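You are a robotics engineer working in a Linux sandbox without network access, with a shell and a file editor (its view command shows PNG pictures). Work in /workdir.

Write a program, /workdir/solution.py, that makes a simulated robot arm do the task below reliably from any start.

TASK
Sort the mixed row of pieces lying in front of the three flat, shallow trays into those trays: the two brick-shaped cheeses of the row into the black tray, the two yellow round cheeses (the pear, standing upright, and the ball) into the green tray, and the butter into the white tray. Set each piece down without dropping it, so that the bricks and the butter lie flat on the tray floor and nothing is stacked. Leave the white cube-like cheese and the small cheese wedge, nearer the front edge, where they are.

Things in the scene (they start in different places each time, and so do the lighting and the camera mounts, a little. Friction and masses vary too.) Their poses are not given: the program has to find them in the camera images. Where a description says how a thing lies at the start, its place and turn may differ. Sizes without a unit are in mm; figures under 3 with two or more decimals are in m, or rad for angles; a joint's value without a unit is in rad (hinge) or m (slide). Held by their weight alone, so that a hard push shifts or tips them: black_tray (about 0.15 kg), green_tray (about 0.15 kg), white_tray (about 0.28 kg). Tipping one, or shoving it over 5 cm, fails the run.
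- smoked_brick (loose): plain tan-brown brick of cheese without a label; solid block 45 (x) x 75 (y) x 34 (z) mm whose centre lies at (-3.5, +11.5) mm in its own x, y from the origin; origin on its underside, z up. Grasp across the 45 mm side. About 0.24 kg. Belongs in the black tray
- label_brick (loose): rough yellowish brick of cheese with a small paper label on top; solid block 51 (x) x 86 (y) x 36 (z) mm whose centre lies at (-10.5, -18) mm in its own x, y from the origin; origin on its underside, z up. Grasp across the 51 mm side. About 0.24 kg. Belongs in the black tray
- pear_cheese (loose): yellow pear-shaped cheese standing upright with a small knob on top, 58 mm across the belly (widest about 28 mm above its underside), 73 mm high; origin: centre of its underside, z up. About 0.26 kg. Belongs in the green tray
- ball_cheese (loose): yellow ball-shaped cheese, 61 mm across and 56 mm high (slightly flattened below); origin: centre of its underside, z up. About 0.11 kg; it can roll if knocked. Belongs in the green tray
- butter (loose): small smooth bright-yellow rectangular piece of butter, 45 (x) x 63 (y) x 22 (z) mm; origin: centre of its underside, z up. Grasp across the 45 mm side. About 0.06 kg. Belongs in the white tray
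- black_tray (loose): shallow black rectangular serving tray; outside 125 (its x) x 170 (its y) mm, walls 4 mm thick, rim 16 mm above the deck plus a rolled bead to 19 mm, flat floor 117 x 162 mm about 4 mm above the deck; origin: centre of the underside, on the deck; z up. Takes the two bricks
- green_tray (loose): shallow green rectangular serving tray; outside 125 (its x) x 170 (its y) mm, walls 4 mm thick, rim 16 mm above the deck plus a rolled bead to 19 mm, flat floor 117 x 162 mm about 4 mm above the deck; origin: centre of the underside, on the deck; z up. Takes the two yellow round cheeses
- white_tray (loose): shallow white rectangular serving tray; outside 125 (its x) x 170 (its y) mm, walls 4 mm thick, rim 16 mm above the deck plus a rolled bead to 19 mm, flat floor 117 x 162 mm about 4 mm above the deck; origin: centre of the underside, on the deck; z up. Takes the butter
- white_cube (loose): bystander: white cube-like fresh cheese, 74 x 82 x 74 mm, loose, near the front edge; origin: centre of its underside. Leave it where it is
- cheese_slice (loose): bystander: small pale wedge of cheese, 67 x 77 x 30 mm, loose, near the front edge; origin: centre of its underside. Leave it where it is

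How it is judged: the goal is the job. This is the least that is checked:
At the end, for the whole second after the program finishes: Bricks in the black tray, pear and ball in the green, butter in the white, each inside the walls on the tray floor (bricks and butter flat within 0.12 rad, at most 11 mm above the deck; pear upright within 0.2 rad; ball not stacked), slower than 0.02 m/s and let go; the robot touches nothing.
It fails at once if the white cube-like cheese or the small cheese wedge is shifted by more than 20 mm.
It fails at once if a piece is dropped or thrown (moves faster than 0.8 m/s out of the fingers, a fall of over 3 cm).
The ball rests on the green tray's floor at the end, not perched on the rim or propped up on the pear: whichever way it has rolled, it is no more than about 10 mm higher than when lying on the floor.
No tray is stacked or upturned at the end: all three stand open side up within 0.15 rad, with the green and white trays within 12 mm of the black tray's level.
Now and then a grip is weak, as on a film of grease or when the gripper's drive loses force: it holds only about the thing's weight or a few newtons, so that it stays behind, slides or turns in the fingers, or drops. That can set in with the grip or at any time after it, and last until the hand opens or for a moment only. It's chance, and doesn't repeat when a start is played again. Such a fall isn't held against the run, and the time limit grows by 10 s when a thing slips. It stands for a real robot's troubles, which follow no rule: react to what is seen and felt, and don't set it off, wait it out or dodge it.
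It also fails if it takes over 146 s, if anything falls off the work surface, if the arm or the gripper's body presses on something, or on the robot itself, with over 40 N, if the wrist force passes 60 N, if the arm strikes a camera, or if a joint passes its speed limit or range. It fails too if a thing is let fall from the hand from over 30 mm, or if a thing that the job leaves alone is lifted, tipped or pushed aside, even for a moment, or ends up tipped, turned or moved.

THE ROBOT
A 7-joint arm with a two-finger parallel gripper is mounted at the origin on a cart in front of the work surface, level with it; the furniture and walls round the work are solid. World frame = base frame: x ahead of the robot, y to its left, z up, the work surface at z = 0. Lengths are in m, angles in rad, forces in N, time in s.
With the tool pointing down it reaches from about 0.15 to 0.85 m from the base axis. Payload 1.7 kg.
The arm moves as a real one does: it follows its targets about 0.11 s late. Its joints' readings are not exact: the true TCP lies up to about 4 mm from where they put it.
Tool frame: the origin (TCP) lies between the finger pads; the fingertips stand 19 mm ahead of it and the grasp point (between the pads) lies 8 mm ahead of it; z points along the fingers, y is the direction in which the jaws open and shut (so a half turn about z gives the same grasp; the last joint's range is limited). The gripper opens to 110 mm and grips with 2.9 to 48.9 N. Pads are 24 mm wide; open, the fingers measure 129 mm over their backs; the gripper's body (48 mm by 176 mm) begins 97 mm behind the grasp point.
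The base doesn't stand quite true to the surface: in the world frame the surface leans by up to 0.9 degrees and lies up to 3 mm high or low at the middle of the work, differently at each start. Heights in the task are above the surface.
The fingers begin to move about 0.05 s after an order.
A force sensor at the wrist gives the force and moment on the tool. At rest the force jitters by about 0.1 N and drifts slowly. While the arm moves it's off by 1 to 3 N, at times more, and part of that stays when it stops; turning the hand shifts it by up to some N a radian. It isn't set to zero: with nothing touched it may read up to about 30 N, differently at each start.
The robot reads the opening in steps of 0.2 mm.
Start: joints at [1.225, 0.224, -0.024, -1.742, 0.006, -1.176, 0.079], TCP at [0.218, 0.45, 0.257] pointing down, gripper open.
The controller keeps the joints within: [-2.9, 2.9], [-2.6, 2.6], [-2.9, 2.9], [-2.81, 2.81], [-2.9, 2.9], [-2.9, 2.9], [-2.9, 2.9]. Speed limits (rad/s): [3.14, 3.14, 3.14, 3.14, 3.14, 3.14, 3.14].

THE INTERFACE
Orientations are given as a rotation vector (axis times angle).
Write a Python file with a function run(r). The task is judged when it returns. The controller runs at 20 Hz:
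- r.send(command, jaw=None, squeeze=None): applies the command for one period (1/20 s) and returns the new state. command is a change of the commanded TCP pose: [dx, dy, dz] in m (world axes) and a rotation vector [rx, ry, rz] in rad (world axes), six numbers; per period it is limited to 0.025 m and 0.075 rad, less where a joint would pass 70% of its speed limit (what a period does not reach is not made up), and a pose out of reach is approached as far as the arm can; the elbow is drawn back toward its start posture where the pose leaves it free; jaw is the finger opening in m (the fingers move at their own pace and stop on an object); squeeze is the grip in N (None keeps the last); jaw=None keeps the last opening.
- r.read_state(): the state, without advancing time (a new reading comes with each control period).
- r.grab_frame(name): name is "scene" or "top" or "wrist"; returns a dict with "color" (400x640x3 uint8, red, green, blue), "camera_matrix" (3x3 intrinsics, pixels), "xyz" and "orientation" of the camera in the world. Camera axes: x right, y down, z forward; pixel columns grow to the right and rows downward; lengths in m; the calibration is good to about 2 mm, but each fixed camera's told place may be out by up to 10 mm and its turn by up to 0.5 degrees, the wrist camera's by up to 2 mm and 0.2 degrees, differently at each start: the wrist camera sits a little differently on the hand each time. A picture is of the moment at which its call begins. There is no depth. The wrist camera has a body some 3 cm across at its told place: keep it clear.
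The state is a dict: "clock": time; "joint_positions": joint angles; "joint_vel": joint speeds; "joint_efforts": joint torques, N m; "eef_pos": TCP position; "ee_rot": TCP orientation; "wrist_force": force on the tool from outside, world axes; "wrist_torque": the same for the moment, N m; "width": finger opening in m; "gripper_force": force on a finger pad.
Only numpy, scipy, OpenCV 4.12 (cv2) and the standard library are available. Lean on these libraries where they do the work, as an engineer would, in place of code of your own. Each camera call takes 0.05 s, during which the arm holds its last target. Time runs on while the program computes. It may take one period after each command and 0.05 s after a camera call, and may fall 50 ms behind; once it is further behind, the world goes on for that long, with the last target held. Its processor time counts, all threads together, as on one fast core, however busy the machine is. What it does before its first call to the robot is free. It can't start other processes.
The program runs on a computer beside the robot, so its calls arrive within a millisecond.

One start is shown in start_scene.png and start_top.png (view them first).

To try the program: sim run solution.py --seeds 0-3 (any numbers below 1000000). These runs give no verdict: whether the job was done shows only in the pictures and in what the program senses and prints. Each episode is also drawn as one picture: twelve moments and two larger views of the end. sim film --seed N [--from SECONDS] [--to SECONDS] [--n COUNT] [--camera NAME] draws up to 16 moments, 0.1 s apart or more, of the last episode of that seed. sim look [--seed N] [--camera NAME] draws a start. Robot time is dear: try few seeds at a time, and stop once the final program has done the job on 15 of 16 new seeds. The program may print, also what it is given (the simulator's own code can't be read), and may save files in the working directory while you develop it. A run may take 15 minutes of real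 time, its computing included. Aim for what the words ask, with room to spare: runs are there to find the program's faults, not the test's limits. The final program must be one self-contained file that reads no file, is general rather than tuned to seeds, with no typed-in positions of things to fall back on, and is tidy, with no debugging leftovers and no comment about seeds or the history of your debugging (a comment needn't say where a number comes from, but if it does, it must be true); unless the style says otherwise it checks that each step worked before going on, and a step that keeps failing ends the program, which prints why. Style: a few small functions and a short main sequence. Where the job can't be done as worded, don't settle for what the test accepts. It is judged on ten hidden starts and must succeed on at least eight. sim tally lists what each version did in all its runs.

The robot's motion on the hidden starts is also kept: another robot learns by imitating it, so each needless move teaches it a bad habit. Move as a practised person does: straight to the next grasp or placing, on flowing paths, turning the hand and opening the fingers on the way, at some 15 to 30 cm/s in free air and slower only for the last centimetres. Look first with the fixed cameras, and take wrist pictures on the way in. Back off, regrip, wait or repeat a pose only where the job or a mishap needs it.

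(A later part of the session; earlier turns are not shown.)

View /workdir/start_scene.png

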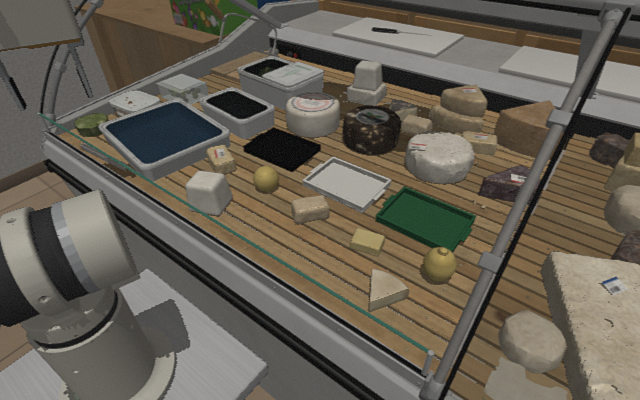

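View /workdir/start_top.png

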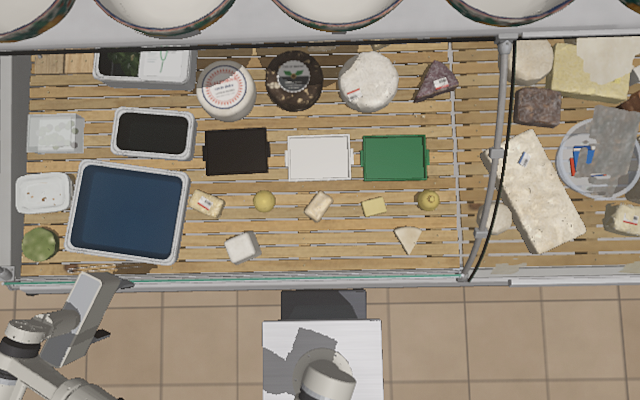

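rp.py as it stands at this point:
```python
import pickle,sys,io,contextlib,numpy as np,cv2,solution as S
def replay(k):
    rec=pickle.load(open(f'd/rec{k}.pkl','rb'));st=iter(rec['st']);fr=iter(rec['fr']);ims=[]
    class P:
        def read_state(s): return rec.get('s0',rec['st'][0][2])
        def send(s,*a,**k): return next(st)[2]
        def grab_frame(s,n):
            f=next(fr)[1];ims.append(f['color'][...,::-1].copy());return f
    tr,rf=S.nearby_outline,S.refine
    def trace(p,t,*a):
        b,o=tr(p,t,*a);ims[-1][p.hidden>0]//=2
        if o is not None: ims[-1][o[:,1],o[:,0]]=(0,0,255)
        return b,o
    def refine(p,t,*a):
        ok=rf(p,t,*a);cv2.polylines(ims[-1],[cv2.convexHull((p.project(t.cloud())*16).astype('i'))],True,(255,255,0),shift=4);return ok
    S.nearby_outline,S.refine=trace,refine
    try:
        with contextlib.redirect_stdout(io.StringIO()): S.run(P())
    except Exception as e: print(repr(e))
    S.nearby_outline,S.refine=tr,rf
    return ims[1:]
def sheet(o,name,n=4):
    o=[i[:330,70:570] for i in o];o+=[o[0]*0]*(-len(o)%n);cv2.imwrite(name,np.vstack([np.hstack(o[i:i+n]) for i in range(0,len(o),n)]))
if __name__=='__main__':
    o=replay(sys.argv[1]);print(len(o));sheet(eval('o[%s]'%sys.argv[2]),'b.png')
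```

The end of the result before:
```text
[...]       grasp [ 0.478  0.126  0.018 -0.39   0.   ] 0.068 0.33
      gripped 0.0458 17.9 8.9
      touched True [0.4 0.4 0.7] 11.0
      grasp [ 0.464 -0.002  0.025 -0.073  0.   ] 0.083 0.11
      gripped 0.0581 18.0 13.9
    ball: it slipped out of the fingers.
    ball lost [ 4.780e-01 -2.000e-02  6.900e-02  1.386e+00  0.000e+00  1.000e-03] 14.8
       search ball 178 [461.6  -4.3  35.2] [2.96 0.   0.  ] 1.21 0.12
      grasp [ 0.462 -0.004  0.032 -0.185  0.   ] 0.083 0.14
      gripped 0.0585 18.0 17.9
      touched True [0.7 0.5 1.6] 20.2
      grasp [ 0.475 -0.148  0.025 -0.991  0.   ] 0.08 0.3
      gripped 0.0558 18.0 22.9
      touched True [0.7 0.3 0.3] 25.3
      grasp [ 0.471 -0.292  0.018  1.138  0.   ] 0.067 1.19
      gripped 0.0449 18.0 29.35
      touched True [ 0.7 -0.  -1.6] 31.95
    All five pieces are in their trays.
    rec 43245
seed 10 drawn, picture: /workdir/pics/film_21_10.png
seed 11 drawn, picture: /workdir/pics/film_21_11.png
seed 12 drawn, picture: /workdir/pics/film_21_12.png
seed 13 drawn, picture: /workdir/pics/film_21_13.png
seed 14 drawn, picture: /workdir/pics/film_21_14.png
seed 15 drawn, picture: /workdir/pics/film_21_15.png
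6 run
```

```bash
cd /workdir; awk '/^seed 14: ran/,/label brick lost \[/' log1.txt | cut -c1-120; awk '/^seed 13: ran/,/^seed 14/' log1.txt | grep -A22 "^    label brick lying"; grep -h inhand log1.txt | awk '{print $4,$6,$7}' | paste - - -; python3 rp.py 21173 :16 
```

View /workdir/pics/film_21_14.png

View /workdir/b.png

```text
seed 14: ran (54.94 s, 0.09 s of it while the program computed)
  peaks (forces smoothed over 0.04 s; joint_speed as a share of its limit): {'wrist_N': 18.6, 'joint_speed': 0.35}
  printed:
    smoked brick lying [0.459 0.283 0.018 1.808 0.    0.   ] 0.0
      grasp [0.459 0.283 0.02  1.808 0.   ] 0.068 0.61
       route [0.113]
       refine white tray lying 277 [622.  220.3   7. ] [1.5 0.  0. ] 0.92
       refine smoked brick lying 77 [462.  278.7  16. ] [1.59 0.   0.  ] 0.63
       refine white tray lying 261 [621.9 220.3   7.3] [1.5 0.  0. ] 1.04
       refine smoked brick lying 134 [464.5 278.4  16.3] [1.73 0.   0.  ] 0.92
       refine white tray lying 289 [621.7 220.2   7.7] [1.5 0.  0. ] 1.13
       refine smoked brick lying 198 [463.9 278.1  16.7] [1.75 0.   0.  ] 0.7
      gripped 0.046 17.8 2.8417
       inhand 138 slid -1.8 turned 0.0 1.63
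      place [ 0.61   0.045  0.025  0.057 -0.001]
       route [0.1, 0.116, 0.12, 0.115, 0.112]
       inhand 140 slid -0.4 turned 0.0 1.71
       refine black tray lying 311 [600.2   8.2  19.4] [1.52 0.   0.  ] 2.07
       inhand 137 slid -1.2 turned 0.0 1.54
       refine black tray lying 369 [604.2   5.   11.4] [1.51 0.   0.  ] 3.09
      touched True [ 0.2 -0.1 -9.1] 6.3417
    pear lying [0.423 0.044 0.029 3.04  0.    0.   ] 6.5417
      grasp [ 0.423  0.044  0.034 -0.048  0.   ] 0.08 0.11
       route [0.115]
       refine smoked brick placed 194 [599.   45.7  30.4] [-0.02  0.    0.  ] 1.58
      check smoked brick sorted
       refine black tray lying 390 [604.7   5.3  11.5] [1.51 0.   0.  ] 3.06
       refine black tray lying 503 [605.5   4.5  12.4] [1.53 0.   0.  ] 3.34
       refine pear lying 103 [439.9  37.   36.9] [3.04 0.   0.  ] 0.46
       refine black tray lying 205 [616.   -5.8  -4.7] [1.64 0.   0.  ] 2.56
       refine pear lying 191 [433.5  36.6  21. ] [3.04 0.   0.  ] 1.91
      gripped 0.056 17.8 9.1417
         pear axis 0.32 [-0.06 -0.04  1.  ]
       inhand 120 slid -1.1 turned -0.06 2.35
      place [ 0.613 -0.254  0.03  -0.84  -0.001]
       route [0.086, 0.106, 0.106, 0.106, 0.126]
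         pear axis 0.31 [ 0.02 -0.    1.  ]
       inhand 115 slid 0.6 turned 0.02 1.93
       refine green tray lying 507 [ 607.3 -216.1   13.7] [1.61 0.   0.  ] 1.42
         pear axis 0.35 [0. 0. 1.]
       inhand 124 slid 1.6 turned 0.0 1.91
       refine green tray lying 403 [ 607.2 -216.5   13.5] [1.61 0.   0.  ] 1.41
      touched True [ 0.5 -0.6 -9.8] 12.2417
    butter lying [ 0.477 -0.281  0.012  1.771  0.     0.   ] 12.4917
      grasp [ 0.477 -0.281  0.024 -1.371  0.   ] 0.067 0.64
       route [0.422, 0.442, 0.442, 0.442, 0.462]
         pear axis 0.27 [-0.   -0.01  1.  ]
       refine pear placed 226 [ 609.7 -257.9   37. ] [2.32 0.   0.  ] 0.59
      check pear sorted
       refine green tray lying 305 [ 607.  -216.6   13.4] [1.61 0.   0.  ] 1.43
       refine butter lying 79 [ 477.9 -281.8   15.4] [1.84 0.   0.  ] 0.57
       refine green tray lying 449 [ 606.9 -216.5   13.2] [1.61 0.   0.  ] 1.35
       refine butter lying 93 [ 476.5 -281.9   15.2] [1.83 0.   0.  ] 0.48
       refine green tray lying 399 [ 606.6 -216.3   12.7] [1.61 0.   0.  ] 1.25
       refine butter lying 193 [ 475.2 -283.    14.7] [1.84 0.   0.  ] 0.81
      gripped 0.0451 17.9 14.8417
       inhand 177 slid 1.9 turned 0.0 1.63
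      place [ 0.622  0.22   0.022 -1.289  0.   ]
       route [0.25, 0.27, 0.27, 0.27, 0.29]
       inhand 179 slid 0.6 turned 0.0 1.21
       inhand 179 slid 0.4 turned 0.0 0.95
       refine white tray lying 337 [619.8 220.7   9.9] [1.5 0.  0. ] 1.45
      touched True [ 0.5 -0.2  0.9] 18.3417
    ball lying [0.471 0.15  0.029 3.192 0.    0.   ] 18.5417
      grasp [ 0.471  0.15   0.022 -1.291  0.   ] 0.083 0.36
       route [0.095]
       refine butter placed 215 [619.8 221.1  15.9] [1.86 0.   0.  ] 0.41
      check butter sorted
       refine white tray lying 429 [619.7 219.7  10. ] [1.5 0.  0. ] 1.6
       refine ball lying 258 [471.5 150.9  24.8] [3.19 0.   0.  ] 0.73
       refine white tray lying 508 [619.  216.6  11.2] [1.5 0.  0. ] 1.21
       refine ball lying 188 [471.9 151.   25.9] [3.19 0.   0.  ] 0.38
       refine white tray lying 413 [619.  216.7  11.4] [1.51 0.   0.  ] 0.87
       refine ball lying 204 [472.4 151.2  26. ] [3.19 0.   0.  ] 0.53
      gripped 0.0589 18.0 20.9917
       inhand 150 slid -0.7 turned 0.0 0.77
      place [ 0.605 -0.177  0.034 -1.283 -0.   ]
       route [0.122, 0.142, 0.142, 0.142, 0.162]
       inhand 133 slid -0.8 turned 0.0 0.76
       refine green tray lying 393 [ 606.4 -216.    12.8] [1.61 0.   0.  ] 1.17
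       inhand 146 slid -1.0 turned 0.0 0.7
       refine green tray lying 474 [ 606.3 -215.8   13.1] [1.61 0.   0.  ] 0.99
      touched True [ 0.4  0.  -3.3] 24.2917
    label brick lying [ 0.458 -0.112  0.02   2.045  0.     0.   ] 24.4917
      grasp [ 0.458 -0.112  0.015 -1.097  0.   ] 0.073 0.41
       route [0.095]
       refine ball placed 227 [ 605.  -176.8   33.1] [-2.85  0.    0.  ] 0.46
      check ball sorted
       refine green tray lying 533 [ 606.2 -216.    13.5] [1.6 0.  0. ] 1.03
       refine green tray lying 576 [ 606.2 -216.1   13.4] [1.6 0.  0. ] 0.95
       refine green tray lying 421 [ 606.3 -216.1   13.5] [1.6 0.  0. ] 0.95
       refine label brick lying 233 [ 454.6 -111.1   15. ] [1.98 0.   0.  ] 0.8
      gripped 0.0512 17.9 26.8917
       inhand 150 slid 5.7 turned 0.0 1.66
      place [ 0.619 -0.039  0.01   0.07  -0.001]
       route [0.065]
       inhand 172 slid 4.6 turned 0.0 2.55
       refine black tray lying 396 [ 6.148e+02 -1.000e-01  6.500e+00] [1.63 0.   0.  ] 2.51
       inhand 182 slid 4.9 turned 0.0 3.02
       refine black tray lying 355 [613.4   0.9   9.6] [1.63 0.   0.  ] 2.23
      touched True [-0.4 -0.  -4.1] 29.4917
       refine label brick placed 166 [619.3 -36.6  31.3] [0.02 0.   1.57] 3.47
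      check label brick lost
    label brick lost [ 6.150e-01 -3.300e-02  2.000e-02 -3.076e+00 -1.000e-03 -0.000e+00] 30.5917
    label brick lying [ 0.494 -0.138  0.02   1.282  0.     0.   ] 11.3917
      grasp [ 0.494 -0.138  0.02   1.282  0.   ] 0.073 0.82
       route [0.095]
       refine smoked brick placed 291 [ 625.1 -170.5   22.1] [-0.03  0.    0.  ] 0.96
      check smoked brick sorted
       refine black tray lying 471 [ 623.9 -206.1    8.9] [1.53 0.   0.  ] 1.18
       refine black tray lying 522 [ 623.9 -205.9    8.8] [1.53 0.   0.  ] 1.26
       refine black tray lying 300 [ 623.8 -205.4    8.9] [1.53 0.   0.  ] 1.42
       refine label brick lying 262 [ 494.5 -136.1   20. ] [1.33 0.   0.  ] 0.82
      gripped 0.051 18.0 14.3917
       inhand 156 slid -0.7 turned 0.0 1.81
      place [ 0.623 -0.239  0.024 -0.039 -0.   ]
       route [0.081, 0.101, 0.101, 0.101, 0.121]
       inhand 106 slid 13.1 turned 0.0 1.62
    label brick: it shifted in the fingers.
    label brick held [ 0.568 -0.195  0.068  0.547 -0.002  0.   ] 16.0417
      place [ 0.623 -0.239  0.038 -0.039 -0.   ]
       route [0.095, 0.115, 0.115, 0.115, 0.135]
       inhand 96 slid -0.6 turned 0.0 3.07
       refine black tray lying 515 [ 623.7 -205.1    8.8] [1.53 0.   0.  ] 1.46
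       inhand 117 slid -13.5 turned 0.0 2.12
       refine black tray lying 545 [ 623.7 -205.3    8.7] [1.53 0.   0.  ] 1.53
      touched True [ -0.   -0.3 -13.8] 18.2917
1.6 0.0 2.24	-0.9 0.0 2.07	3.3 0.0 1.81
3.0 0.0 1.79	3.1 0.0 1.1	0.8 0.0 0.75
-3.0 0.03 2.14	-3.2 0.04 2.56	-0.2 -0.01 1.79
0.3 0.0 1.09	0.2 0.0 1.16	-0.2 0.0 1.2
-0.9 0.0 1.23	-1.1 0.0 1.39	-2.1 0.0 0.91
2.7 0.0 1.25	0.6 0.0 1.14	2.1 0.0 1.05
2.8 0.0 0.75	3.2 0.0 1.12	2.5 0.0 1.25
1.7 0.0 0.78	2.0 0.0 0.62	2.2 0.0 0.98
-2.1 0.04 1.12	-2.1 0.05 1.13	-2.4 0.06 0.66
1.8 0.0 1.17	3.0 0.0 1.03	2.4 0.0 1.47
1.5 0.0 1.08	2.2 0.0 0.83	2.5 0.0 1.48
0.7 0.0 1.19	0.5 0.0 1.11	0.7 0.0 1.08
0.4 0.0 1.12	-0.4 0.05 0.62	-0.3 0.05 1.07
-0.9 0.06 1.1	0.9 0.0 1.63	40.9 0.0 3.3
2.2 0.0 1.79	11.3 0.0 2.85	-1.2 0.0 2.26
16.9 0.0 3.33	-1.2 -0.04 1.49	-0.5 -0.04 1.76
-2.6 -0.02 1.24	-5.5 0.0 1.57	-6.2 0.0 1.7
-4.4 0.0 1.38	-0.7 0.0 1.81	13.1 0.0 1.62
-0.6 0.0 3.07	-13.5 0.0 2.12	-1.4 0.0 1.04
-1.3 0.0 1.12	-1.8 0.0 1.06	-1.4 0.0 1.09
-1.4 0.0 1.45	-2.1 0.0 0.9	-1.8 0.0 1.63
-0.4 0.0 1.71	-1.2 0.0 1.54	-1.1 -0.06 2.35
0.6 0.02 1.93	1.6 0.0 1.91	1.9 0.0 1.63
0.6 0.0 1.21	0.4 0.0 0.95	-0.7 0.0 0.77
-0.8 0.0 0.76	-1.0 0.0 0.7	5.7 0.0 1.66
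4.6 0.0 2.55	4.9 0.0 3.02	1.1 0.0 1.96
-0.4 0.0 1.89	0.8 0.0 2.4	10.2 0.0 2.42
13.6 0.0 2.43	12.2 0.0 1.94	3.9 0.0 0.87
0.3 0.0 1.47	1.0 0.0 1.82	0.4 0.0 1.82
0.2 0.06 2.02	0.3 0.07 1.92	0.3 0.07 1.53
1.8 0.0 1.36	2.0 0.0 1.15	1.7 0.0 1.37
43
```

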